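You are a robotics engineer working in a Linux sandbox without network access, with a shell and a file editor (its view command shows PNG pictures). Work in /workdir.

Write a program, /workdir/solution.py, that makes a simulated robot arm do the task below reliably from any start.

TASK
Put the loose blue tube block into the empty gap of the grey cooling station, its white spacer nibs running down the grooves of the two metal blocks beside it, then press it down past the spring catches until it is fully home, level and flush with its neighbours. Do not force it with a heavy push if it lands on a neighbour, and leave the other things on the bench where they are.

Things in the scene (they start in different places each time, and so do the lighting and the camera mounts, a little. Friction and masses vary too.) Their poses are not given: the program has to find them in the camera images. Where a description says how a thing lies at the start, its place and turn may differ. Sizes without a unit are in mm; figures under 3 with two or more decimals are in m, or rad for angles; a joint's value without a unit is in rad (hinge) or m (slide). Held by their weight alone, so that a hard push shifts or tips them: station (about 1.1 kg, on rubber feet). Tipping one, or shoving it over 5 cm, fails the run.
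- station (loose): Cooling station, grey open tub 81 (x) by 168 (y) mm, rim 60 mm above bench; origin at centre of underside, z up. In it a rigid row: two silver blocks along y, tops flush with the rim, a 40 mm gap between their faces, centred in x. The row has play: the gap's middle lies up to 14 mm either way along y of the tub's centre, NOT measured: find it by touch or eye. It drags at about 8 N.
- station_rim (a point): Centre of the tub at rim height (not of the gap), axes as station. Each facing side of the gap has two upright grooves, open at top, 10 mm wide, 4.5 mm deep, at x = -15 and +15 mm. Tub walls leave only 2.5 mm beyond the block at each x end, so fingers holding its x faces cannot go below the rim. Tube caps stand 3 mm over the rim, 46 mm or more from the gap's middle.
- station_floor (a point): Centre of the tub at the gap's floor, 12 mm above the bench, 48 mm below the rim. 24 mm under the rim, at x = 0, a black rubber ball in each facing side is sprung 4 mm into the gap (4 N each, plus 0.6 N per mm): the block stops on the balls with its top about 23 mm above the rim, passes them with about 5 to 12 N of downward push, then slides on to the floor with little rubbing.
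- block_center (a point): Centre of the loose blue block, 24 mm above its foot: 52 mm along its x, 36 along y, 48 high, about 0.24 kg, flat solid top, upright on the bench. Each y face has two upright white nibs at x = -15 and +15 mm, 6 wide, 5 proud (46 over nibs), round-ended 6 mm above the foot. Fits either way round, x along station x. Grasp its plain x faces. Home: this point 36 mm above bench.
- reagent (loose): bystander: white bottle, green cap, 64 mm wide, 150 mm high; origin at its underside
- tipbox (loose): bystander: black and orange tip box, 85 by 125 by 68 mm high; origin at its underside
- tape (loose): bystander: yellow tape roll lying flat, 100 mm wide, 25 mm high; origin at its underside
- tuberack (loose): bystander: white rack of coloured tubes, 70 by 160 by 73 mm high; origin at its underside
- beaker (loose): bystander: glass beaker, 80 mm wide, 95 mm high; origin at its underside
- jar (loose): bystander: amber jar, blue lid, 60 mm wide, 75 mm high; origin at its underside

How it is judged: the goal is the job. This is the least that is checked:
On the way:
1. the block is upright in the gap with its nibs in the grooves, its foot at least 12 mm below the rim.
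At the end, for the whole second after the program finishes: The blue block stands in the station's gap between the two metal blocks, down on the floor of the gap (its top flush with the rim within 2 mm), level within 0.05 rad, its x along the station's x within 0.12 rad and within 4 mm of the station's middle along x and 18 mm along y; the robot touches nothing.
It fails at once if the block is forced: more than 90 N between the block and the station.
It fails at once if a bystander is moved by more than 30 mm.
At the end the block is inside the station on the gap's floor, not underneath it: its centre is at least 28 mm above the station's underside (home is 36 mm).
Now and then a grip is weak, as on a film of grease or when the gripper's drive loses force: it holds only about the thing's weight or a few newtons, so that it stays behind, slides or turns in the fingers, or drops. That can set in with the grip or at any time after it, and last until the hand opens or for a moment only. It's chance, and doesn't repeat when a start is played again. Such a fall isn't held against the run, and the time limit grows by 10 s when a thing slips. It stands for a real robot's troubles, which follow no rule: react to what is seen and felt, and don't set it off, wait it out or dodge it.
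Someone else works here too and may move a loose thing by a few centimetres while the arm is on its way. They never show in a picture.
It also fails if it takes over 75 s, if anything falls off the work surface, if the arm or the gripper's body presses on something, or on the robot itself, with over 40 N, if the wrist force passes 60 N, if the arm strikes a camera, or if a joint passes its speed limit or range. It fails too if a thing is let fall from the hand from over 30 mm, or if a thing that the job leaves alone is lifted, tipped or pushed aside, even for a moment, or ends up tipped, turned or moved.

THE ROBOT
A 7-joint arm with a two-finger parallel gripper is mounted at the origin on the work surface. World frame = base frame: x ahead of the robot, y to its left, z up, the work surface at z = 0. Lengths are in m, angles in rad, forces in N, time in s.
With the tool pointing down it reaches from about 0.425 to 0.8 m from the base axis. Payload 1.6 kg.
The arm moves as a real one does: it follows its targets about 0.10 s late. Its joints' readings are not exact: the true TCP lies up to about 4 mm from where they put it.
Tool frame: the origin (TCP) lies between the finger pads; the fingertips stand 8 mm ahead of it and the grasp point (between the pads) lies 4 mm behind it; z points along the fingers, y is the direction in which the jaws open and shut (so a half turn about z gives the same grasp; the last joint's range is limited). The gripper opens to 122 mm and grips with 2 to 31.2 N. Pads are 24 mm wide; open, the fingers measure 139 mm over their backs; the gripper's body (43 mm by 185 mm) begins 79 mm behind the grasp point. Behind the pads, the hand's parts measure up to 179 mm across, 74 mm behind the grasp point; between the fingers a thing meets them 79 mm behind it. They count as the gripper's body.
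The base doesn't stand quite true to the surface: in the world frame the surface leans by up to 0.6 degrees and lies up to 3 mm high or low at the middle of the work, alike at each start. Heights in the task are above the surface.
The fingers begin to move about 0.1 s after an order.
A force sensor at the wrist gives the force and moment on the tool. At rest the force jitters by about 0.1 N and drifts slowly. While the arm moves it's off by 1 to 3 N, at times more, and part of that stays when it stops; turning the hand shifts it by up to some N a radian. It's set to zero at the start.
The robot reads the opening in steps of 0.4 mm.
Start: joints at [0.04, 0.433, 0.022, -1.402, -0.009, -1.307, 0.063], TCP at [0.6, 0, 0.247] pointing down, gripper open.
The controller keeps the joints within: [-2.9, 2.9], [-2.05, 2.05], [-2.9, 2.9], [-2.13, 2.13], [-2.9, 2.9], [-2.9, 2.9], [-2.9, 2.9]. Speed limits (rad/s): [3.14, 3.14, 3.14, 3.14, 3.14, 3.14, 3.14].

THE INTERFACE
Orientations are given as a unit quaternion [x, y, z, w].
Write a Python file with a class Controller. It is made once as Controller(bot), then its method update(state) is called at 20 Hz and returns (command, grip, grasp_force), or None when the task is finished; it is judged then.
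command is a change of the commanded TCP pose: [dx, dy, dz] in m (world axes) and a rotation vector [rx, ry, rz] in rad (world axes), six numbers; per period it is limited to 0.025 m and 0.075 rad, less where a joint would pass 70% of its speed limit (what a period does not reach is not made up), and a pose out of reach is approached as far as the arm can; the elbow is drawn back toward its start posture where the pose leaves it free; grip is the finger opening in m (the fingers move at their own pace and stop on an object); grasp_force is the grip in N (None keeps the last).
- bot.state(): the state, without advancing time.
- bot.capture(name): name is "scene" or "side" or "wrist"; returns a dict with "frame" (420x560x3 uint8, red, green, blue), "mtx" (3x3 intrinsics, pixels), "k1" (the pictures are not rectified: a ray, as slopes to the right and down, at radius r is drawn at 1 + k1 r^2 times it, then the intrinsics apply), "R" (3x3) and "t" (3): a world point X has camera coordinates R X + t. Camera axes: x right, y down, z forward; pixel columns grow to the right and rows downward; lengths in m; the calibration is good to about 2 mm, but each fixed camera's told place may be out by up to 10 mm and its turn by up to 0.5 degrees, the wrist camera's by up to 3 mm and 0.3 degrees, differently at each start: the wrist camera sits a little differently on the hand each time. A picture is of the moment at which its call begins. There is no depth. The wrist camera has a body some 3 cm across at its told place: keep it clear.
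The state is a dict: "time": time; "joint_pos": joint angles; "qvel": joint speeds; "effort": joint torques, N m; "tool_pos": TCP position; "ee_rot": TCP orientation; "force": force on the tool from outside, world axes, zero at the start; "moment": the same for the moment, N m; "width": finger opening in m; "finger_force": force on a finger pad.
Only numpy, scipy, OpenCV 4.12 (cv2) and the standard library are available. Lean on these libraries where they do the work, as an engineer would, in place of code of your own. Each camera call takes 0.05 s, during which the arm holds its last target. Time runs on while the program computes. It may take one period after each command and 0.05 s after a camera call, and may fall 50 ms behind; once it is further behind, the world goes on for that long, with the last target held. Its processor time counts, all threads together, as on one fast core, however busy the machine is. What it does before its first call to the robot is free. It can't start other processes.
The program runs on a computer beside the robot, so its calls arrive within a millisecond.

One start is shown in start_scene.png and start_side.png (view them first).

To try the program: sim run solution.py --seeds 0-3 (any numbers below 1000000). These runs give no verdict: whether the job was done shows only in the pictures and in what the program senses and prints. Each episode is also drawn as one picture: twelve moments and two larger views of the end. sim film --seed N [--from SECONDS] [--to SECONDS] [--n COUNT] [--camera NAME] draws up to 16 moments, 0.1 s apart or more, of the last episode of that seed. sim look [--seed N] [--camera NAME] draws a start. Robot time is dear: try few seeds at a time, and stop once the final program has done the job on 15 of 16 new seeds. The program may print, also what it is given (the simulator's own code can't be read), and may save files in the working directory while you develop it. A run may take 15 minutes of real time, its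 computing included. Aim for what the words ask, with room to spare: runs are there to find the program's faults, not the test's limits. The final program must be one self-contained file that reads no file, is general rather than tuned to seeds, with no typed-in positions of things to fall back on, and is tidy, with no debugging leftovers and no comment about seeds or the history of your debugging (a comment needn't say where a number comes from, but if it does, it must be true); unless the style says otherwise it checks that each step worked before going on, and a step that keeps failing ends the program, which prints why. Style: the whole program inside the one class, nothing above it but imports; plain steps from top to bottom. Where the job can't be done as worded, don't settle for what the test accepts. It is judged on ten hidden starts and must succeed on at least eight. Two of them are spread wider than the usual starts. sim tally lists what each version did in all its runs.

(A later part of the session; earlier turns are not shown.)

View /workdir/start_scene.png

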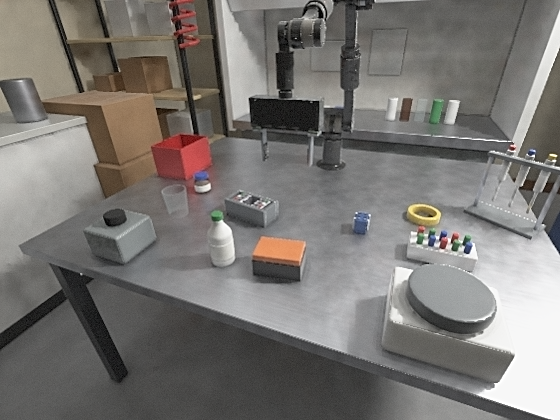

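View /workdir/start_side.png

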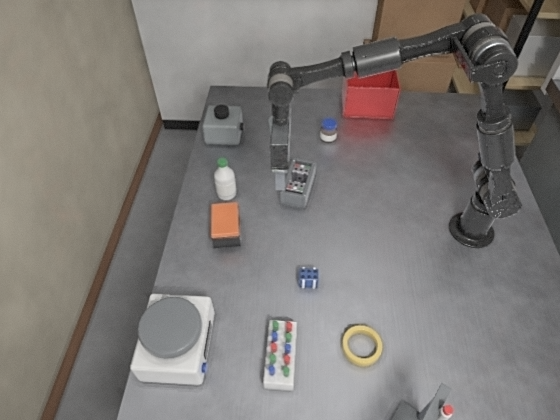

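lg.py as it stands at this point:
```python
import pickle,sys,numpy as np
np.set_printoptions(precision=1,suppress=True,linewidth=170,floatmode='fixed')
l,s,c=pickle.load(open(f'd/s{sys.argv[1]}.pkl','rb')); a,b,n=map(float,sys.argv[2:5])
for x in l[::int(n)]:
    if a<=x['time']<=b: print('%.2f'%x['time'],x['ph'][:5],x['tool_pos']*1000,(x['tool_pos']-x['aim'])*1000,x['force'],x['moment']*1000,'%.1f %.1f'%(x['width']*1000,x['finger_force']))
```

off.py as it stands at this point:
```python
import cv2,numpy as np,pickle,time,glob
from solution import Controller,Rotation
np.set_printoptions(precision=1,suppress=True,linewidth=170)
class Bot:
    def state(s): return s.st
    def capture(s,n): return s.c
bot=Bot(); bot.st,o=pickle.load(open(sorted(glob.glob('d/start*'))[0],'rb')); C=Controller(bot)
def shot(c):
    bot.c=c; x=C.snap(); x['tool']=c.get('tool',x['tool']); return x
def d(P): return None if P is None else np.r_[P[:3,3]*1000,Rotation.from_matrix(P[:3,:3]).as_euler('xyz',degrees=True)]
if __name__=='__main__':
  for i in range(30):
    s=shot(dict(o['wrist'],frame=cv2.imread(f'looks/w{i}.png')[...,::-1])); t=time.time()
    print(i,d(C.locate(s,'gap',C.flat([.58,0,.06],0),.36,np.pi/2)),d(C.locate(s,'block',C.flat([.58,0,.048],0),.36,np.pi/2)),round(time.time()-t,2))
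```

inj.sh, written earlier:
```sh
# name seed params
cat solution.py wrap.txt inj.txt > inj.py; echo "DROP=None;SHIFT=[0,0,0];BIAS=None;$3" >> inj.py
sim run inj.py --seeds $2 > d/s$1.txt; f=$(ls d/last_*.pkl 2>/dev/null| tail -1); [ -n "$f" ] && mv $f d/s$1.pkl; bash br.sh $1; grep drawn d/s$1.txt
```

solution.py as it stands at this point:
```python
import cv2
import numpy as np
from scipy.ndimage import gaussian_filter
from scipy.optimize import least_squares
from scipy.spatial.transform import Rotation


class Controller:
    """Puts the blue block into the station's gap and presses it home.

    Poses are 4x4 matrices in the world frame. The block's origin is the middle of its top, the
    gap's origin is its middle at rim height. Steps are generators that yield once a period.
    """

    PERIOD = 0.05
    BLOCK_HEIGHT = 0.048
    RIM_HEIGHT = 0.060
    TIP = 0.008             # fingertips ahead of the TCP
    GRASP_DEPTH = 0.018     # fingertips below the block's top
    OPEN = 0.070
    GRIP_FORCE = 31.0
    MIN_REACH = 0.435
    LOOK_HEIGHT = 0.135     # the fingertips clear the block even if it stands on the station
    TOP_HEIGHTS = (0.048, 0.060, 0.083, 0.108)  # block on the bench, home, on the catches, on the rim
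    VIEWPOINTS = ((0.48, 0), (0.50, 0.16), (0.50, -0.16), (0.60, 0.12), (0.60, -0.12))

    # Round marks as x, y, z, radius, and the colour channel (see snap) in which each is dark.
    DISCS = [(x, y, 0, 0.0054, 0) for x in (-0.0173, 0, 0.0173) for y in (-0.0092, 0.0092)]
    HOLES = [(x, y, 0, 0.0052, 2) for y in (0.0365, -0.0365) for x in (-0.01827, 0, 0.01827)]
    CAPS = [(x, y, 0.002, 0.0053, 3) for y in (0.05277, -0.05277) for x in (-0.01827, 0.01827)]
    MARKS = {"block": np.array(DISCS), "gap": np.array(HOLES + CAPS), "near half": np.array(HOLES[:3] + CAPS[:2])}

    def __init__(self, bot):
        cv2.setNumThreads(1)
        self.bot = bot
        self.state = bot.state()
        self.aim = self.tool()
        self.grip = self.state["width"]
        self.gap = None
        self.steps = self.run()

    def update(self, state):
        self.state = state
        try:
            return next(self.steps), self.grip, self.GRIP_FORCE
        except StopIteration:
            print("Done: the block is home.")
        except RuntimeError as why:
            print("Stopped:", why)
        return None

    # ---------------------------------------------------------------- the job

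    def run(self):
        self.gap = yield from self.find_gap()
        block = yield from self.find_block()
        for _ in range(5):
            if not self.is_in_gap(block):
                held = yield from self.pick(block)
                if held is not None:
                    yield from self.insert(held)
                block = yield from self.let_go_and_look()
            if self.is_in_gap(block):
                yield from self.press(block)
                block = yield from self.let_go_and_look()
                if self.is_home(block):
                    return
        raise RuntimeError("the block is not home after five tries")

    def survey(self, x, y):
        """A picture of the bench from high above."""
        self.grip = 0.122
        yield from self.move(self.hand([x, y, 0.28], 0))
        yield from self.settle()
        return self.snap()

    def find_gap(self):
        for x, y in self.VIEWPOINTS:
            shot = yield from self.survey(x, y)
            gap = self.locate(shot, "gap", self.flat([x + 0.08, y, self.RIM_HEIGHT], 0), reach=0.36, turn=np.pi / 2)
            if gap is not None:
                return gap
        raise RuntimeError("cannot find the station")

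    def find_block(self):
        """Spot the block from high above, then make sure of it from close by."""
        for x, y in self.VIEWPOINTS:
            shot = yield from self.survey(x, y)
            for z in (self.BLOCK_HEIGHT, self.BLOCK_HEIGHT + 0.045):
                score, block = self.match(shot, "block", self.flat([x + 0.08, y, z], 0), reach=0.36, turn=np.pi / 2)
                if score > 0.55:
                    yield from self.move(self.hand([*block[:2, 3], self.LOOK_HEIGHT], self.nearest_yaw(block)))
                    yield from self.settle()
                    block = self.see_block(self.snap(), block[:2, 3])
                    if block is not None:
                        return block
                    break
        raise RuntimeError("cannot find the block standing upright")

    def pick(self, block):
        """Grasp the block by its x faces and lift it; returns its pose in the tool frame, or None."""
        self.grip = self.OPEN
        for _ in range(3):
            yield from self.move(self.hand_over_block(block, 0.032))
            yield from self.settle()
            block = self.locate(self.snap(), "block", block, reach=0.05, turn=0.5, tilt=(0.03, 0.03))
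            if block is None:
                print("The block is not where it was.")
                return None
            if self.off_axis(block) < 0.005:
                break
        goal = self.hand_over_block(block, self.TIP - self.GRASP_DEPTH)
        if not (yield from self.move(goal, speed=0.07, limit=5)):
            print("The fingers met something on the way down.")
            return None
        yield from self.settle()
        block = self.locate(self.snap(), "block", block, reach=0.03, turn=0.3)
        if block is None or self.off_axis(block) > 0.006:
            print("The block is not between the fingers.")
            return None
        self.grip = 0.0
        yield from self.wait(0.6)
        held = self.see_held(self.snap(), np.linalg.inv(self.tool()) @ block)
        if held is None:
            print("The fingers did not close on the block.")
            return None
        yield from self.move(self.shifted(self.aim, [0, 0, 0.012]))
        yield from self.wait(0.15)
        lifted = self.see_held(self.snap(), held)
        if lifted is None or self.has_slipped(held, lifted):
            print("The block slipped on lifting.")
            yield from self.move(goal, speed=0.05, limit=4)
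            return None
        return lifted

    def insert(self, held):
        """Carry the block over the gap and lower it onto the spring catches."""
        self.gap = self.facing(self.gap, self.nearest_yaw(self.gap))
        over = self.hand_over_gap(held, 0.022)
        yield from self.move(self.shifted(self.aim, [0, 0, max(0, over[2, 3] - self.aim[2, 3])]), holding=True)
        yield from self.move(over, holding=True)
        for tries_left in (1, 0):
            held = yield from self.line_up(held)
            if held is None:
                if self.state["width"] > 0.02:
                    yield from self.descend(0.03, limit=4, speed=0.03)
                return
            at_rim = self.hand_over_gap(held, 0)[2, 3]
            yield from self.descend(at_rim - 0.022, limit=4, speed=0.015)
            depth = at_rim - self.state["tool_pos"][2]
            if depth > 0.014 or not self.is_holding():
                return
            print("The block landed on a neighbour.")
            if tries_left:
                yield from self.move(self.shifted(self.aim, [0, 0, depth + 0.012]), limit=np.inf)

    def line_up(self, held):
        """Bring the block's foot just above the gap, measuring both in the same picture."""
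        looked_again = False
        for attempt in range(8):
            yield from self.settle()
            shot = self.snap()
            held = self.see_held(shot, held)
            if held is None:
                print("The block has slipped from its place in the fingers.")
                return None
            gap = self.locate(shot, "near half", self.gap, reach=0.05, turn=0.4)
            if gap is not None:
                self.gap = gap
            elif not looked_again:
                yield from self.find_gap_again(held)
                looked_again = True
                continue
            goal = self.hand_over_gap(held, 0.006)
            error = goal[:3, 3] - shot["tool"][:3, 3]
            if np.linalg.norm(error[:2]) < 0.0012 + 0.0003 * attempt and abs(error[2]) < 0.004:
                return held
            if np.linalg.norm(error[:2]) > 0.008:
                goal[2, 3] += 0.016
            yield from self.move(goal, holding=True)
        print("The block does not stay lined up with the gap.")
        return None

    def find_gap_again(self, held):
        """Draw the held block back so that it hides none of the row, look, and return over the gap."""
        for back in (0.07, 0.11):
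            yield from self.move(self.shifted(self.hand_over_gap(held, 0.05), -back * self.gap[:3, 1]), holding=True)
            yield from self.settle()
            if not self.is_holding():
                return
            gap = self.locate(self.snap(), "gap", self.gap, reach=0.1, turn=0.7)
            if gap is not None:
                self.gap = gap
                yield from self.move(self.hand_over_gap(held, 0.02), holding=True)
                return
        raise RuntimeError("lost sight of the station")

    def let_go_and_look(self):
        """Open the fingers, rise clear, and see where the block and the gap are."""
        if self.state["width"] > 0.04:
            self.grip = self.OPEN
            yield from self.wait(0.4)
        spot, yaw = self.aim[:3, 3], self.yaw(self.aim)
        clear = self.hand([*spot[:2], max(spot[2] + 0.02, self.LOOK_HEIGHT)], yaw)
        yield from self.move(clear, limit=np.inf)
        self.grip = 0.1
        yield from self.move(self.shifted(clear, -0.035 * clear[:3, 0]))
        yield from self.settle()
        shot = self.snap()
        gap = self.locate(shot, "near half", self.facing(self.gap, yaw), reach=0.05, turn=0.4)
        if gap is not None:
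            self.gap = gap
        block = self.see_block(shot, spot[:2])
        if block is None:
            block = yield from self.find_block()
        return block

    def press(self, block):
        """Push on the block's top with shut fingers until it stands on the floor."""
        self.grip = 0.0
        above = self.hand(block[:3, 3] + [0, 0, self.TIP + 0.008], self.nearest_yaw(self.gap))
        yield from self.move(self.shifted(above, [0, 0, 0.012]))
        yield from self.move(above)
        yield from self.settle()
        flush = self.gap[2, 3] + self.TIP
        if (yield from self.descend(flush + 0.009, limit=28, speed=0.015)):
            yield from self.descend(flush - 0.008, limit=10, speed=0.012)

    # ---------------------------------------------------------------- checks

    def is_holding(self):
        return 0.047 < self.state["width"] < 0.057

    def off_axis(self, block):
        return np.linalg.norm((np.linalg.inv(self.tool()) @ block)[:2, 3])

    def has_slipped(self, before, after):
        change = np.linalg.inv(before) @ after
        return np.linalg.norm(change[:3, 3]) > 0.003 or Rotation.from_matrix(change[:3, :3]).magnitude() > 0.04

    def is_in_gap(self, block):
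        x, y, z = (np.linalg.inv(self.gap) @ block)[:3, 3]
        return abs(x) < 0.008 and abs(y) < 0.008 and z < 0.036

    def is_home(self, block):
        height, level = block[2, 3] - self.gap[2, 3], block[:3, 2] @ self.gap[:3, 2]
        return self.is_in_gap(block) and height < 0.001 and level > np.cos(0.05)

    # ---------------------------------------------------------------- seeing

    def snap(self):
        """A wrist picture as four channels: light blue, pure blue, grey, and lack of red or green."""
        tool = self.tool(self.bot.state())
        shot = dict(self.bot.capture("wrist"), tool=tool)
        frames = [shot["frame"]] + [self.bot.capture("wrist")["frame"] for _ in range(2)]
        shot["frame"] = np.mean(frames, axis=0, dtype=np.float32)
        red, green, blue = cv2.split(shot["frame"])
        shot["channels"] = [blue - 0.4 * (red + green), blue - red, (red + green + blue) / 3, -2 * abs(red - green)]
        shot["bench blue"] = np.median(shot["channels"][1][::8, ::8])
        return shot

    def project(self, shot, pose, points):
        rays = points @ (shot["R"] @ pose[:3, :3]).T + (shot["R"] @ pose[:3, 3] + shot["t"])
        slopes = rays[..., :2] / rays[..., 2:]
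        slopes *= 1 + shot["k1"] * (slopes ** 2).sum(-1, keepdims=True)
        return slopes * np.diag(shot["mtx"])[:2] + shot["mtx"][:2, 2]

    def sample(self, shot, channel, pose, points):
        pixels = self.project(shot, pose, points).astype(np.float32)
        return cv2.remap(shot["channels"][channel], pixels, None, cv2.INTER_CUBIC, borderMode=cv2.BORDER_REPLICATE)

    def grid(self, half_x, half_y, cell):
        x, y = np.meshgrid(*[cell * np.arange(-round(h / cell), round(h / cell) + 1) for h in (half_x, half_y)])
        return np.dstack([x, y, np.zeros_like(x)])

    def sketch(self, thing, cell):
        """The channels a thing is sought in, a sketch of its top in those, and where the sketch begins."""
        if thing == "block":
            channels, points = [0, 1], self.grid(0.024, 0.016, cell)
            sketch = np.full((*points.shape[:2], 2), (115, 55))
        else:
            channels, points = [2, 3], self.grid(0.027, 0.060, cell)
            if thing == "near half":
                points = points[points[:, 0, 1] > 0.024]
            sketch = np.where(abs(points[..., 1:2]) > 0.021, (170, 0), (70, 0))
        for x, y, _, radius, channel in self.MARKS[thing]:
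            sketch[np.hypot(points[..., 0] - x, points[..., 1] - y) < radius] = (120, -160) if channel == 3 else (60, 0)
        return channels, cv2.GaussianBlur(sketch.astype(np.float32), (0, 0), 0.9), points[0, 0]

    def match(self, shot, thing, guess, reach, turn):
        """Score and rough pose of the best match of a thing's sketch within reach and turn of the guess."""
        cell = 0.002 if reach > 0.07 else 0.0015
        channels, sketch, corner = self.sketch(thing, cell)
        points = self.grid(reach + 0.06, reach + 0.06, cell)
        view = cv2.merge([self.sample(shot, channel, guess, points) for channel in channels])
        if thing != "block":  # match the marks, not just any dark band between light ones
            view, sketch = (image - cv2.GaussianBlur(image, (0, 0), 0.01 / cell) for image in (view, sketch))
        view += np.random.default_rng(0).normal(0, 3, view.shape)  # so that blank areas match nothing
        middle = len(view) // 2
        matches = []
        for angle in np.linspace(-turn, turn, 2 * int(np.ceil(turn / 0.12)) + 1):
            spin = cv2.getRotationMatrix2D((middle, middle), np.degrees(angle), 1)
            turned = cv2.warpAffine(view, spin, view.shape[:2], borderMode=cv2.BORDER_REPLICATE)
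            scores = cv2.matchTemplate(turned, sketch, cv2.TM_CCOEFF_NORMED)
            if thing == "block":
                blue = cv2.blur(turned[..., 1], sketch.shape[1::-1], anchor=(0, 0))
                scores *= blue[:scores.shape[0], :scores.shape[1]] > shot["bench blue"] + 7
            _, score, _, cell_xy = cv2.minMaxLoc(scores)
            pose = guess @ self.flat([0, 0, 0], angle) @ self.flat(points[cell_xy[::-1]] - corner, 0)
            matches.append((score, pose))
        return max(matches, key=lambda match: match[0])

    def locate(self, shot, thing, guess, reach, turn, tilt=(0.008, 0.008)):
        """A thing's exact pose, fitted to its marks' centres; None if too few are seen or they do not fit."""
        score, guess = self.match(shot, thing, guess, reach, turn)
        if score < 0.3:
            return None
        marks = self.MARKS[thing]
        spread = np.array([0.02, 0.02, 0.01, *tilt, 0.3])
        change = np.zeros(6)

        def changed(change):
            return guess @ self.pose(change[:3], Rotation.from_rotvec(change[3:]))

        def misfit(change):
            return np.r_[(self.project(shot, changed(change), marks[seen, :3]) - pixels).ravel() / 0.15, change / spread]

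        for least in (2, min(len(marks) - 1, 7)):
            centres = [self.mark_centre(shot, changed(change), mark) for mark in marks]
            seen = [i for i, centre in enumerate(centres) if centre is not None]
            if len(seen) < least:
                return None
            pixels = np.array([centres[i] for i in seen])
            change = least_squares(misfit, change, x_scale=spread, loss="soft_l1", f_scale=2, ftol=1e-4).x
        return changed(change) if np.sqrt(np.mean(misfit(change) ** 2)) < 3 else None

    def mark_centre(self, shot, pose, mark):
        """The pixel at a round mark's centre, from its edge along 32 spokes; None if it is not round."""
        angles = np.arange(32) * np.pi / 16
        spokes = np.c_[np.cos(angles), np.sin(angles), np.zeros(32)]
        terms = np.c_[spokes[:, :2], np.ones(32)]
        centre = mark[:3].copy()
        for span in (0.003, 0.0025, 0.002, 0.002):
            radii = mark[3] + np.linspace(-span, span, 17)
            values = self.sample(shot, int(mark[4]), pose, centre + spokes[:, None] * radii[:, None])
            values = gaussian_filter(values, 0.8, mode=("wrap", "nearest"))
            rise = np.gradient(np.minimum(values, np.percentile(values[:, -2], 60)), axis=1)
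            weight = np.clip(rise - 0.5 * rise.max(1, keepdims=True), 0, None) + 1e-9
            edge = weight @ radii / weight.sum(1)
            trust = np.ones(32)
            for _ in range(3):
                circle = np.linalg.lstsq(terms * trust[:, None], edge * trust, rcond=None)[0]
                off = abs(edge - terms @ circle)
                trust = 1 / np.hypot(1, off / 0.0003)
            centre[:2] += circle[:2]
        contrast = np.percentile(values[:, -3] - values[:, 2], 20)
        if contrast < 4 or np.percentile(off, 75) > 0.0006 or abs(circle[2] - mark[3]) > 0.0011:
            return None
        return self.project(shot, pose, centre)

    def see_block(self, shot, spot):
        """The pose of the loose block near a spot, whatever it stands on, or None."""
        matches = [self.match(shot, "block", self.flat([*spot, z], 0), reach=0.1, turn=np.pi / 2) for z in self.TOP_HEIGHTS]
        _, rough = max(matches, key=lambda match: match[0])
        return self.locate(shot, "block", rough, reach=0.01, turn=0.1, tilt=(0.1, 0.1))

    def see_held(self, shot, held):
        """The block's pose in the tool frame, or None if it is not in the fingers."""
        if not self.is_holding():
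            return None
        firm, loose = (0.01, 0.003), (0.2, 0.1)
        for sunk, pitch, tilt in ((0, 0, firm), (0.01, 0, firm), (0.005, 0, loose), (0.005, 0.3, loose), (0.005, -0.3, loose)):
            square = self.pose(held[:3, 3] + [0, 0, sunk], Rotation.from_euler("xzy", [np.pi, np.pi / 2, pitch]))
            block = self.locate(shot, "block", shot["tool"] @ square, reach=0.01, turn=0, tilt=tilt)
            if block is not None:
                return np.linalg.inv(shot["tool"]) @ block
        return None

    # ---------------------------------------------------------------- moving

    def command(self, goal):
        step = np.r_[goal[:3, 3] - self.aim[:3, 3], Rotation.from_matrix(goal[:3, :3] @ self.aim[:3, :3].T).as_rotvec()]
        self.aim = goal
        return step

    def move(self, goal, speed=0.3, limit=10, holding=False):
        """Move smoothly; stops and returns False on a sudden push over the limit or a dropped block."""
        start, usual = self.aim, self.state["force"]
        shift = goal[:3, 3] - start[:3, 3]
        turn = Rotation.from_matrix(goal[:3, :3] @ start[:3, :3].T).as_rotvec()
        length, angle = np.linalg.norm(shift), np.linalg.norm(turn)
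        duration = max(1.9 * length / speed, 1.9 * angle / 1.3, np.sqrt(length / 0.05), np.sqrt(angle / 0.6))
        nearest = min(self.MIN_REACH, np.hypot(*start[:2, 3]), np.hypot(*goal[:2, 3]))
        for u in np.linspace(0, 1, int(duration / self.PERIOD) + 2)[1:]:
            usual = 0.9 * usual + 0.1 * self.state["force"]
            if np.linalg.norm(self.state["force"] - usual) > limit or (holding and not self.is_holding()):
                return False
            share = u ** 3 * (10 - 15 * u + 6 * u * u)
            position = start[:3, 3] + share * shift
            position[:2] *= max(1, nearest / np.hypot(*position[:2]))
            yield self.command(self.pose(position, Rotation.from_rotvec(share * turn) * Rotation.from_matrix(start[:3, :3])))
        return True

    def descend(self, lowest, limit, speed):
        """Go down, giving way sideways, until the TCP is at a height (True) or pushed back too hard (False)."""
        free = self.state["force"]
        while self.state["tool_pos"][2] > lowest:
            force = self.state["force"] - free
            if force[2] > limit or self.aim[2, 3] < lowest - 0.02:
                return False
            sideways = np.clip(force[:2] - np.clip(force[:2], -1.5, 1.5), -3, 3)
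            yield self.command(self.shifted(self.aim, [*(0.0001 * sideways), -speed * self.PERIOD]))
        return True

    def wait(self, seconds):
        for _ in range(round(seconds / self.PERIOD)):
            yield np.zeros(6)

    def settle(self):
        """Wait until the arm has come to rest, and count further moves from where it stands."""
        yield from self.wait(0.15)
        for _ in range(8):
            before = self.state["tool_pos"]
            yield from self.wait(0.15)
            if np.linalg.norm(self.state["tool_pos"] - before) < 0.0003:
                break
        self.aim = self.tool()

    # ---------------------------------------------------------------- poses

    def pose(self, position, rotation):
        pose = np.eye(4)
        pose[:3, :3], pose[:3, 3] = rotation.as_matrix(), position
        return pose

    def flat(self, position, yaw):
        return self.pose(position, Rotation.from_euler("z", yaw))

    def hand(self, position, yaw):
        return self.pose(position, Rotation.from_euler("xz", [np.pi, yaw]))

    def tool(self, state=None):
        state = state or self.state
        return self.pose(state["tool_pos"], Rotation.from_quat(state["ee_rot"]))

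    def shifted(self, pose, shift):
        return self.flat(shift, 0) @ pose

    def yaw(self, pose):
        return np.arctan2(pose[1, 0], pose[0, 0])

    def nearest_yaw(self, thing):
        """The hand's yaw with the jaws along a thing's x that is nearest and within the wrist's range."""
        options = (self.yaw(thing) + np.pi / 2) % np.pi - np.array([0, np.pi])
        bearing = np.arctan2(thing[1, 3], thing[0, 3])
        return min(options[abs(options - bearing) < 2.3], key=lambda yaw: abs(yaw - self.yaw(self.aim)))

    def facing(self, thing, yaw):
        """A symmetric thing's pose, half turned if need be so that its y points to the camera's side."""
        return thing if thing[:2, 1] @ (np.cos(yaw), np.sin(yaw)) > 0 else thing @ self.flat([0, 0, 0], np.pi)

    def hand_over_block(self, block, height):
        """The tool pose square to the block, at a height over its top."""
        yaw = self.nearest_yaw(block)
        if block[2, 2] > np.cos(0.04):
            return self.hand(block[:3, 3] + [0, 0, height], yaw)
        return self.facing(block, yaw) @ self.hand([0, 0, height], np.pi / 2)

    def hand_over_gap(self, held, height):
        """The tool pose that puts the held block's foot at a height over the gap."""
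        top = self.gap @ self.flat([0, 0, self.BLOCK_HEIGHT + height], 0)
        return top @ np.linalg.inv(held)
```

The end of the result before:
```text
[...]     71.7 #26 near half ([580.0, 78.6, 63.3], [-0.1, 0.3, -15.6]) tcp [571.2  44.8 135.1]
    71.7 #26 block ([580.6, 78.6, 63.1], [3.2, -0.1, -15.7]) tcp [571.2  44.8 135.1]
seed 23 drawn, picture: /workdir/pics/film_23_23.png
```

```bash
cd /workdir; sim film --seed 19 --from 15.6 --to 16.8 --n 12 --camera wrist; python3 lg.py i4 15.5 16.5 1; cat > o10.py <<'E'
from off import *
from scipy.optimize import least_squares
R=[]
for k in (0,1,2,11,6,15,22,28,12,9,24,17):
    l,S,c=pickle.load(open(f'd/s{k}.pkl','rb')); i,t,g,a,kw,r=c[-1]; s=shot(S[i])
    gap=C.locate(s,'gap',[x[5] for x in c if x[1]=='near half'][-1],.02,.1)
    b=C.see_block(s,r[:2,3]); px=np.array([C.mark_centre(s,b,m) for m in C.MARKS['block']]); e=d(np.linalg.inv(gap)@b)
    sg=np.sign(C.MARKS['block'][:,:3])
    x=least_squares(lambda x:(C.project(s,gap@C.flat([x[0]/1e3,x[1]/1e3,0],x[2]),sg*[x[3],x[4],0]/1e3)-px).ravel(),[0,0,np.radians(e[5]),17,9]).x; R.append(x[3:])
    print(k,np.round(x[3:],2).tolist())
print(np.mean(R,0).tolist())
E
python3 o10.py
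```

```text
picture: /workdir/pics/part_0_19.png
15.53 inser [490.1 125.1 118.0] [ 1.3 25.2  1.0] [ 0.6  2.4 -1.8] [ 27.8  -6.8 -12.7] 51.8 31.0
15.57 inser [489.8 111.5 118.1] [ 1.3 25.7  1.0] [ 0.1  0.5 -2.7] [23.0  2.6 -6.6] 51.8 31.0
15.62 inser [489.5  97.6 118.1] [ 1.3 26.2  1.1] [ 0.8  0.6 -2.7] [21.7 -7.7 -2.0] 51.8 31.0
15.68 inser [489.2  83.5 118.1] [ 1.4 26.5  1.1] [ 0.4  1.2 -0.7] [ 24.3   8.6 -18.6] 51.8 31.0
15.72 inser [488.9  69.1 118.2] [ 1.4 26.7  1.1] [-0.1  0.3 -1.6] [23.4 -5.8  0.3] 51.8 31.0
15.78 inser [488.6  54.5 118.2] [ 1.4 26.8  1.2] [ 0.6 -1.1 -2.0] [ 22.8  -5.6 -15.6] 52.1 2.0
15.82 inser [488.2  39.9 118.2] [ 1.4 26.9  1.2] [ 0.2  0.5 -0.9] [ 12.4  -1.0 -13.0] 52.1 2.0
15.88 inser [488.1  25.1 118.8] [ 1.5 26.7  1.7] [-1.0  0.5  0.4] [ 24.9   2.0 -12.7] 54.3 0.0
15.93 inser [488.1  10.3 119.2] [ 1.9 26.4  2.1] [-1.6 -1.2  0.1] [ 17.1 -10.2 -15.4] 55.3 0.0
15.97 inser [487.7  -4.3 119.2] [ 1.9 26.1  2.2] [-1.0 -1.5  0.3] [ 11.5   1.1 -12.9] 55.7 0.0
16.02 inser [487.3 -18.8 119.2] [ 1.8 25.7  2.2] [ 1.1  1.1 -1.9] [ 18.0   0.3 -16.9] 56.0 0.0
16.07 inser [486.8 -33.1 119.4] [ 1.5 25.2  2.4] [ 0.1  2.7 -1.4] [ 14.1 -27.7 -10.3] 51.8 0.0
16.12 inser [485.4 -47.2 119.5] [ 0.5 24.6  2.5] [-0.8  0.2  0.1] [ 0.1  6.9 -9.4] 43.9 0.0
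16.18 line_ [483.7 -60.9 119.5] [-1.2 10.9  2.5] [-0.2 -0.1 -2.1] [ 6.6 -2.3 -7.2] 34.6 0.0
16.23 line_ [482.2 -74.4 119.9] [-2.7 -2.6  2.9] [ 0.5  0.7 -2.6] [ 27.5 -48.2  -2.4] 25.3 0.0
16.27 line_ [479.3 -84.7 121.1] [ -5.6 -12.9   4.1] [-2.4 -3.5 -0.3] [-236.0   10.1  -10.1] 15.4 0.0
16.32 line_ [479.4 -81.9 120.7] [ -5.5 -10.1   3.7] [-1.8 -1.3 -0.9] [-132.3    0.6   -9.4] 6.4 0.0
16.38 line_ [481.8 -74.3 119.8] [-3.1 -2.5  2.8] [-1.5  1.3 -0.7] [129.0 -12.0 -16.4] 2.1 0.0
16.43 line_ [484.0 -68.9 119.8] [-0.9  2.9  2.8] [-1.5  2.1  0.2] [246.8 -30.8  -8.2] 0.7 0.0
16.48 line_ [485.4 -68.5 119.5] [0.5 3.3 2.5] [-0.3  1.1 -0.0] [145.7 -33.3 -10.4] 0.4 0.0
0 [17.25, 9.09]
1 [17.26, 9.08]
2 [17.26, 9.06]
11 [17.24, 9.08]
6 [17.24, 9.08]
15 [17.22, 9.09]
22 [17.24, 9.07]
28 [17.27, 9.06]
12 [17.27, 9.09]
9 [17.26, 9.12]
24 [17.26, 9.12]
17 [17.23, 9.05]
[17.250872990287945, 9.08306484777531]
```

View /workdir/pics/part_0_19.png

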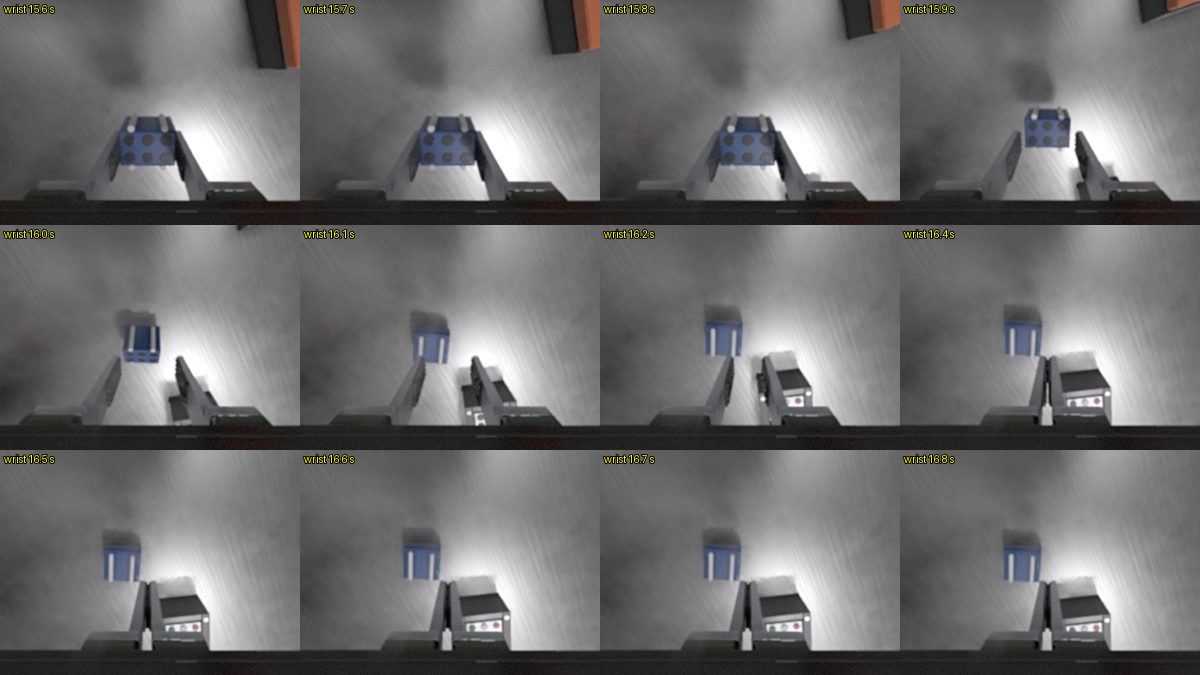

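```bash
cd /workdir; python3 - <<'E'
s=open('solution.py').read()
def rep(a,b):
    global s
    assert a in s,a
    s=s.replace(a,b)
def cut(a,b,new):
    global s
    i=s.index(a); j=s.index(b,i); s=s[:i]+new+s[j:]
rep("(-0.0173, 0, 0.0173) for y in (-0.0092, 0.0092)","(-0.01726, 0, 0.01726) for y in (-0.0091, 0.0091)")
rep("    RIM_HEIGHT = 0.060\n","    RIM_HEIGHT = 0.060\n    SIDE_HEIGHT = 0.042     # upper face of the block when it lies on its nibs\n")
cut("        for _ in range(5):\n            if not self.is_in_gap","    def survey(",'''        for _ in range(8):
            if self.is_in_gap(block):
                yield from self.press(block)
            elif self.is_lying(block):
                yield from self.stand_up(block)
            else:
                held = yield from self.pick(block)
                if held is not None:
                    yield from self.insert(held)
            block = yield from self.let_go_and_look()
            if self.is_home(block):
                return
        raise RuntimeError("the block is still not home after repeated tries")

''')
rep('''            for z in (self.BLOCK_HEIGHT, self.BLOCK_HEIGHT + 0.045):
                score, block = self.match(shot, "block",''','''            for face, z in (("block", self.BLOCK_HEIGHT), ("side", self.SIDE_HEIGHT), ("block", 0.095)):
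                score, block = self.match(shot, face,''')
rep("cannot find the block standing upright","cannot find the block, standing or lying on its nibs")
rep('''    # ---------------------------------------------------------------- checks
''','''    def stand_up(self, block):
        """Grasp the fallen block with the hand leaning towards its top, and swing it onto its foot.

        If the arm cannot lean that way, the block is only turned on the bench so that it can next time.
        """
        print("The block has fallen over.")
        top = block[:3, 2]
        centre = block[:3, 3] - 0.022 * top + [0, 0, 0.003]
        hinge = np.cross(top, [0, 0, 1])
        lean, swing = (0.6, 1.3) if 0.42 < np.hypot(*(centre + 0.22 * top)[:2]) < 0.76 else (0, 0)
        grasp = self.turned(self.hand(centre, self.nearest_yaw(block)), -lean * hinge)
        self.grip = self.OPEN
        yield from self.move(self.shifted(grasp, [0, 0, 0.075]))
        yield from self.settle()
        if not (yield from self.move(grasp, speed=0.08, limit=5)):
            print("The fingers met something on the way down.")
            return
        yield from self.wait(0.2)
        self.grip = 0.0
        yield from self.wait(0.6)
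        if not self.is_holding():
            print("The fingers did not close on the block.")
            return
        across = (np.arctan2(centre[1], centre[0]) - np.arctan2(top[1], top[0])) % np.pi - np.pi / 2
        away = (centre - self.gap[:3, 3]) * (1, 1, 0)
        lifted = self.shifted(grasp, 0.03 * away / np.linalg.norm(away) + [0, 0, 0.02])
        yield from self.move(self.shifted(grasp, [0, 0, 0.008]), holding=True)
        yield from self.move(lifted, holding=True)
        yield from self.move(self.turned(self.turned(lifted, swing * hinge), [0, 0, across]), holding=True)
        yield from self.settle()
        if self.is_holding():
            yield from self.descend(centre[2] - 0.003, limit=3, speed=0.02)

    # ---------------------------------------------------------------- checks
''')
rep("    def is_in_gap(",'''    def is_lying(self, block):
        return block[2, 2] < 0.5

    def is_in_gap(''')
rep("    def yaw(self",'''    def turned(self, pose, rotation):
        """A pose turned on the spot by a rotation vector in world axes."""
        return self.pose(pose[:3, 3], Rotation.from_rotvec(rotation) * Rotation.from_matrix(pose[:3, :3]))

    def yaw(self''')
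rep('''            position = start[:3, 3] + share * shift
            position[:2] *= max(1, nearest / np.hypot(*position[:2]))
            yield self.command(self.pose(position, Rotation.from_rotvec(share * turn) * Rotation.from_matrix(start[:3, :3])))
''','''            pose = self.turned(self.shifted(start, share * shift), share * turn)
            pose[:2, 3] *= max(1, nearest / np.hypot(*pose[:2, 3]))
            yield self.command(pose)
''')
cut("    def sketch(","    def match(",'''    def sketch(self, thing, cell):
        """The channels a thing is sought in, a sketch of it from above in those, and where the sketch begins."""
        if thing == "block":
            channels, points = [0, 1], self.grid(0.024, 0.016, cell)
            sketch = np.full((*points.shape[:2], 2), (115, 55))
        elif thing == "side":
            channels, points = [0, 1], self.grid(0.024, 0.027, cell)
            x, y = points[..., :1], points[..., 1:2]
            nibs = (abs(abs(x) - 0.015) < 0.003) & (y > -0.018)
            sketch = np.where(nibs | (abs(y) > 0.0245), (60, 0), (115, 55))
        else:
            channels, points = [2, 3], self.grid(0.027, 0.060, cell)
            if thing == "near half":
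                points = points[points[:, 0, 1] > 0.024]
            sketch = np.where(abs(points[..., 1:2]) > 0.021, (170, 0), (70, 0))
        for x, y, _, radius, channel in self.MARKS.get(thing, ()):
            sketch[np.hypot(points[..., 0] - x, points[..., 1] - y) < radius] = (120, -160) if channel == 3 else (60, 0)
        return channels, cv2.GaussianBlur(sketch.astype(np.float32), (0, 0), 0.9), points[0, 0]

''')
rep('''        if thing != "block":  #''','''        is_blue = thing in ("block", "side")
        if not is_blue:  #''')
rep('''            if thing == "block":
                blue =''','''            if is_blue:
                blue =''')
rep('''        _, rough = max(matches, key=lambda match: match[0])
        return self.locate(shot, "block", rough, reach=0.01, turn=0.1, tilt=(0.1, 0.1))
''','''        score, rough = max(matches, key=lambda match: match[0])
        side_score, side = self.match(shot, "side", self.flat([*spot, self.SIDE_HEIGHT], 0), reach=0.1, turn=np.pi)
        if side_score > max(score, 0.6):
            return side @ self.pose([0, 0.024, -0.018], Rotation.from_euler("x", -np.pi / 2))
        for tilt in (0.008, 0.15):
            block = self.locate(shot, "block", rough, reach=0.01, turn=0.1, tilt=(tilt, tilt))
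            if block is not None:
                return block
        return None
''')
rep("yield from self.move(over, holding=True)","yield from self.move(over, speed=0.25, holding=True)")
open('solution.py','w').write(s)
w=open('wrap.txt').read().replace("{k:v for k,v in x.items() if k!='channels'}","{k:(v.round().astype('u1') if k=='frame' else v) for k,v in x.items() if k!='channels'}")
w+='''
def _sb(s,*a):
    r=_B.see_block(s,*a); print('%.1f #%d see_block'%(s.state['time'],len(s.shots)-1),_d(r)); return r
Controller.see_block=_sb
'''
open('wrap.txt','w').write(w)
E
cat > o11.py <<'E'
from off import *
for k in ('i2','i4'):
    l,S,c=pickle.load(open(f'd/s{k}.pkl','rb'))
    for i in range(7,len(S)):
        s=shot(S[i]); a,A=C.match(s,'side',C.flat([.55,0,.042],0),.3,np.pi); b,B=C.match(s,'block',C.flat([.55,0,.048],0),.3,np.pi/2)
        print(k,i,s['tool'][:3,3]*1000,'%.2f flip %.2f top %.2f'%(a,C.match(s,'side',A@C.flat([0,0,0],np.pi),.08,.2)[0],b),d(A))
for k in (0,1,2,11,6,15,22,28,12,9,24,17):
    l,S,c=pickle.load(open(f'd/s{k}.pkl','rb')); i,t,g,a,kw,r=c[-1]; gap=[x[5] for x in c if x[1]=='near half'][-1]
    s=shot(S[i]); b=C.see_block(s,r[:2,3]); j,_,_,_,_,r2=[x for x in c if x[1]=='block'][0]; s2=shot(S[j])
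    print(k,d(np.linalg.inv(gap)@b),d(np.linalg.inv(gap)@C.locate(s,'block',b,.01,.1,(.1,.1)))[3],'side %.2f top %.2f'%(C.match(s2,'side',C.flat([*r2[:2,3],.042],0),.1,np.pi)[0],C.match(s2,'block',r2,.1,.1)[0]))
E
python3 o11.py
```

```text
i2 7 [480.6  12.3 118.9] 0.87 flip 0.71 top 0.41 [447.2 106.9  42.    0.    0.   40. ]
i2 8 [470.4 -23.8 138.5] 0.85 flip 0.68 top 0.41 [448.5 105.4  42.    0.    0.   40. ]
i2 9 [481.3  -0.1 281.2] 0.76 flip 0.57 top 0.35 [450.  106.7  42.    0.    0.   40. ]
i2 10 [499.  159.6 278.8] 0.79 flip 0.69 top 0.31 [447.2 106.9  42.    0.    0.   40. ]
i2 11 [ 500.  -159.7  280.1] 0.70 flip 0.51 top 0.34 [450.  106.7  42.    0.    0.   40. ]
i2 12 [599.8 120.2 279.9] 0.72 flip 0.58 top 0.23 [447.2 106.9  42.    0.    0.   40. ]
i2 13 [ 600.5 -120.2  279.7] -0.00 flip 0.00 top 0.06 [ 886.  332.   42.    0.    0. -180.]
i4 7 [485.  -70.6 116.8] 0.83 flip 0.72 top 0.36 [449.7 -48.1  42.    0.    0.  153.3]
i4 8 [ 469.8 -103.3  136.9] 0.82 flip 0.74 top 0.36 [449.7 -48.1  42.    0.    0.  153.3]
i4 9 [481.4  -0.1 281.2] 0.76 flip 0.67 top 0.33 [452.4 -47.2  42.    0.    0.  153.3]
i4 10 [498.8 160.1 278.8] 0.62 flip 0.46 top 0.27 [450.6 -46.3  42.    0.    0.  153.3]
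i4 11 [ 500.1 -160.2  280.1] 0.73 flip 0.69 top 0.29 [451.6 -47.8  42.    0.    0.  146.7]
i4 12 [599.9 120.6 279.9] 0.31 flip 0.25 top 0.24 [448.3 -21.7  42.    0.    0.  140. ]
i4 13 [ 600.4 -120.   279.8] 0.70 flip 0.66 top 0.28 [450.6 -46.3  42.    0.    0.  153.3]
0 [ 0.1 -0.3  0.3 -0.2  0.1  0. ] -0.04978342254773057 side 0.41 top 0.96
1 [ -0.5   0.6   0.5   0.2   0.2 179.9] -0.2798381075031844 side 0.36 top 0.94
2 [ 0.6  0.2 -0.5  0.3  0.2  0. ] 1.5160836970537281 side 0.40 top 0.95
11 [  0.6   0.1  -0.1  -0.4   0.2 179.9] -0.5387476943166001 side 0.39 top 0.93
6 [-2.  -0.4 -0.3  0.3  0.3  0. ] 0.5226869410829471 side 0.33 top 0.94
15 [-0.1 -0.   0.1 -0.2 -0.2 -0.1] -0.656304505767256 side 0.39 top 0.94
22 [-0.2  0.3 -0.4  0.2 -0.2 -0.2] 0.6048456243398761 side 0.38 top 0.96
28 [ 1.5  0.5 -0.1 -0.  -0.2 -0.1] 1.3041981790376518 side 0.43 top 0.95
12 [ 0.6  0.4  0.4  0.2 -0.1 -0. ] 0.38397577502756497 side 0.38 top 0.94
9 [   0.6    0.3    0.2    0.3    0.2 -180. ] 0.709974578874825 side 0.37 top 0.94
24 [  0.6   0.2   0.2  -0.1  -0.1 180. ] 0.24093932587848338 side 0.41 top 0.96
17 [ 2.   0.1 -0.1 -0.2  0.2  0.1] 0.7482473218797742 side 0.40 top 0.95
```

```bash
cd /workdir; sed -i 's/height < 0.001 and/height < 0.0015 and/' solution.py; rm -f d/last_*; bash inj.sh i4 19 "DROP=0.3"; bash inj.sh i2 7 "DROP=0.15"; grep see_block d/si4.txt d/si2.txt
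```

```text
seed 19: ran (73.38 s, 3.48 s of it while the program computed)| peaks : {'wrist_N': 17.22, 'joint_speed': 0.59}| 0.0 FIND_GAP| 1.9 FIND_BLOCK| 7.0 PICK| 12.4 INSERT| 15.6 INJECT DROP 0.29099261541749627| 16.0 MOVE STOPPED [-0.3 -0.5 0.3] 0.043911| 16.0 LINE_UP| The block has slipped from its place in the fingers.| 17.2 LET_GO_AND_LOOK| 19.3 STAND_UP| The block has fallen over.| 27.5 DESCEND| -> False [-1.1 -0.2 1.2] [458.5 -0.8 27.1]| 28.6 LET_GO_AND_LOOK| 31.9 STAND_UP| The block has fallen over.| 41.5 DESCEND| -> False [-1.3 0. 1.9] [453. 28.4 36.5]| 42.2 LET_GO_AND_LOOK| 45.5 PICK| 50.9 INSERT| 54.5 LINE_UP| 57.5 DESCEND| -> True [-1.3 -0.4 -1.7] [ 480.2 -223.9 75.7]| 59.6 LET_GO_AND_LOOK| 63.2 PRESS| 65.8 DESCEND| -> True [ 1.4 -1.5 4.3] [ 476.4 -220.6 77.1]| 67.4 DESCEND| -> False [ 0.4 0. 15.1] [ 476.8 -220.8 71.7]| 68.1 LET_GO_AND_LOOK| Done: the block is home.|
    31.9 #9 near half None tcp [456.1 -35.3 136. ]
    45.5 #10 near half None tcp [453.2  -5.1 135.6]
    71.5 #18 block ([477.4, -220.9, 59.7], [-0.1, -0.1, -18.0]) tcp [ 464.6 -253.4  134.9]
    71.5 #18 see_block ([477.4, -220.9, 59.7], [-0.1, -0.1, -18.0])
seed 19 drawn, picture: /workdir/pics/film_24_19.png
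seed 7: ran (67.32 s, 3.62 s of it while the program computed)| peaks : {'wrist_N': 14.96, 'joint_speed': 0.61}| 0.0 FIND_GAP| 1.9 FIND_BLOCK| 7.2 PICK| The block slipped on lifting.| 13.9 LET_GO_AND_LOOK| 16.8 PICK| 22.1 INSERT| 24.2 INJECT DROP 0.14344694375307854| 24.6 MOVE STOPPED [-3. 0.9 -0.1] 0.043911| 24.6 LINE_UP| The block has slipped from its place in the fingers.| 25.7 LET_GO_AND_LOOK| 27.8 STAND_UP| The block has fallen over.| 37.1 DESCEND| -> False [-3.6 -1.6 5.1] [464.7 148.5 30.2]| 38.1 LET_GO_AND_LOOK| 41.6 PICK| 46.8 INSERT| 50.1 LINE_UP| 52.7 DESCEND| -> True [-2.2 1. -1.2] [495.6 -51.2 76.5]| 54.8 LET_GO_AND_LOOK| 57.7 PRESS| 60.1 DESCEND| -> True [-2.5 0.8 2.4] [494.7 -50.4 77.5]| 61.8 DESCEND| -> False [-3.1 1.8 12.6] [494.4 -50.4 72.1]| 62.4 LET_GO_AND_LOOK| Done: the block is home.|
    16.8 #7 near half None tcp [430.5 102.3 135.1]
    65.4 #22 block ([494.6, -49.3, 60.3], [0.0, -0.0, -11.0]) tcp [487.7 -83.8 135. ]
    65.4 #22 see_block ([494.6, -49.3, 60.3], [0.0, -0.0, -11.0])
seed 7 drawn, picture: /workdir/pics/film_25_7.png
d/si4.txt:    7.0 #2 see_block ([492.7, 278.0, 47.5], [0.2, -0.0, -42.5])
d/si4.txt:    19.3 #8 see_block ([448.9, -48.8, 24.0], [-90.0, 0.0, 146.7])
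d/si4.txt:    31.9 #9 see_block ([453.1, -22.3, 24.0], [-90.0, 0.0, 173.3])
d/si4.txt:    45.5 #10 see_block ([451.2, 32.4, 46.7], [-0.0, -0.0, -0.8])
d/si4.txt:    63.2 #17 see_block ([475.4, -220.4, 83.8], [-0.0, -0.5, -18.4])
d/si4.txt:    71.5 #18 see_block ([477.4, -220.9, 59.7], [-0.1, -0.1, -18.0])
d/si2.txt:    7.2 #2 see_block ([444.5, 134.4, 47.9], [0.1, -0.0, -24.0])
d/si2.txt:    16.8 #7 see_block ([446.6, 136.1, 48.0], [0.0, -0.0, -23.6])
d/si2.txt:    27.8 #13 see_block ([474.2, 139.4, 24.0], [-90.0, 0.0, -13.3])
d/si2.txt:    41.6 #14 see_block ([466.7, 139.3, 48.0], [0.0, -0.0, 14.2])
d/si2.txt:    57.7 #21 see_block ([494.5, -49.1, 85.6], [0.0, -0.0, -10.9])
d/si2.txt:    65.4 #22 see_block ([494.6, -49.3, 60.3], [0.0, -0.0, -11.0])
```

```bash
cd /workdir; sed -n 8,16p d/si2.txt; python3 lg.py i2 11.5 14 2; sim film --seed 7 --from 28 --to 41 --n 12 --camera scene
```

View /workdir/pics/film_25_7.png

```text
    7.2 #2 see_block ([444.5, 134.4, 47.9], [0.1, -0.0, -24.0])
    7.2 PICK
    10.1 #3 block ([444.6, 135.1, 49.8], [0.0, -0.4, -23.7]) tcp [444.5 134.4  79.9]
    11.7 #4 block ([444.6, 135.5, 50.7], [0.1, -0.4, -23.7]) tcp [444.5 135.1  39.9]
    12.4 #5 block ([442.8, 135.8, 50.6], [0.0, -0.0, -23.6]) tcp [444.2 134.9  39.6]
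    13.2 #6 block ([441.2, 135.4, 49.9], [-0.2, 0.3, -23.6]) tcp [442.7 134.6  50.7]
    The block slipped on lifting.
    13.9 LET_GO_AND_LOOK
    16.8 #7 near half None tcp [430.5 102.3 135.1]
11.58 pick [444.6 135.1  39.9] [0.1 0.0 0.1] [-1.7  0.8 -0.1] [36.4 40.9 15.4] 70.0 0.0
11.68 pick [444.5 135.1  39.9] [-0.1 -0.0  0.0] [-1.8  0.7  0.1] [21.4 49.6 17.6] 70.0 0.0
11.93 pick [444.4 135.0  39.8] [-0.1 -0.1 -0.1] [-1.6  1.0  0.1] [29.0 47.2 19.5] 70.0 0.0
12.03 pick [444.3 135.0  39.7] [-0.2 -0.1 -0.2] [-1.9  0.9 -0.2] [30.9 47.1 18.6] 57.8 0.0
12.13 pick [445.0 135.1  39.7] [ 0.5  0.1 -0.2] [-1.8  0.9  0.4] [29.4 49.1 13.1] 51.8 31.0
12.23 pick [444.9 135.1  39.7] [ 0.4  0.1 -0.2] [-1.4  1.1  0.4] [49.8  0.2 13.0] 51.8 31.0
12.33 pick [444.6 135.0  39.7] [ 0.1 -0.0 -0.2] [-1.3  1.1  0.5] [ 49.4 -19.3  20.9] 52.1 6.0
12.43 pick [444.2 134.9  39.6] [-0.3 -0.2 -0.3] [-1.9  0.9  0.5] [ 34.3 -36.1   9.7] 52.1 5.4
12.68 pick [443.8 134.8  39.5] [-0.7 -0.3 -1.1] [-1.4  1.4  0.2] [ 36.7 -70.1  29.8] 52.1 5.4
12.78 pick [443.1 134.5  39.6] [-1.4 -0.5 -4.1] [-1.9  1.5 -0.4] [ 23.1 -42.0  14.3] 52.1 5.4
12.88 pick [442.7 134.3  40.7] [-1.8 -0.8 -7.4] [-2.2  1.5 -0.5] [  7.1 -64.5  14.3] 52.1 5.4
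12.98 pick [442.6 134.4  44.6] [-1.9 -0.7 -6.6] [-2.4  1.6 -0.1] [27.1 56.6 13.4] 52.1 5.4
13.08 pick [442.7 134.7  48.4] [-1.8 -0.4 -3.5] [-2.2  1.1  0.1] [50.1 68.9 21.2] 52.1 5.4
13.18 pick [442.7 134.6  50.2] [-1.8 -0.4 -1.7] [-2.3  1.4 -0.5] [37.0 65.3 23.0] 52.1 5.4
13.43 pick [443.5 134.7  51.5] [-1.0 -0.4 -0.3] [-2.2  0.8 -0.6] [37.0 92.3 22.0] 52.1 5.4
13.53 pick [444.0 134.7  51.5] [-0.5 -0.4  1.6] [-2.4  0.7 -0.3] [ 35.4 121.8  21.3] 52.1 5.4
13.63 pick [445.6 135.3  51.6] [1.1 0.2 5.7] [-2.7  0.7  0.0] [ 23.0 146.3  22.0] 52.1 5.4
13.73 pick [448.1 136.4  50.1] [3.6 1.3 8.3] [-2.3  0.7  0.1] [ 48.6 132.9  27.8] 52.1 5.4
13.83 pick [448.5 136.8  46.1] [3.9 1.7 6.2] [-2.0  1.0  0.7] [52.0 85.2 16.9] 52.1 5.4
13.93 let_g [448.1 136.4  43.1] [3.6 1.3 3.3] [-1.9  1.1 -0.2] [34.8 55.4 14.9] 52.1 5.4
picture: /workdir/pics/part_1_7.png
```

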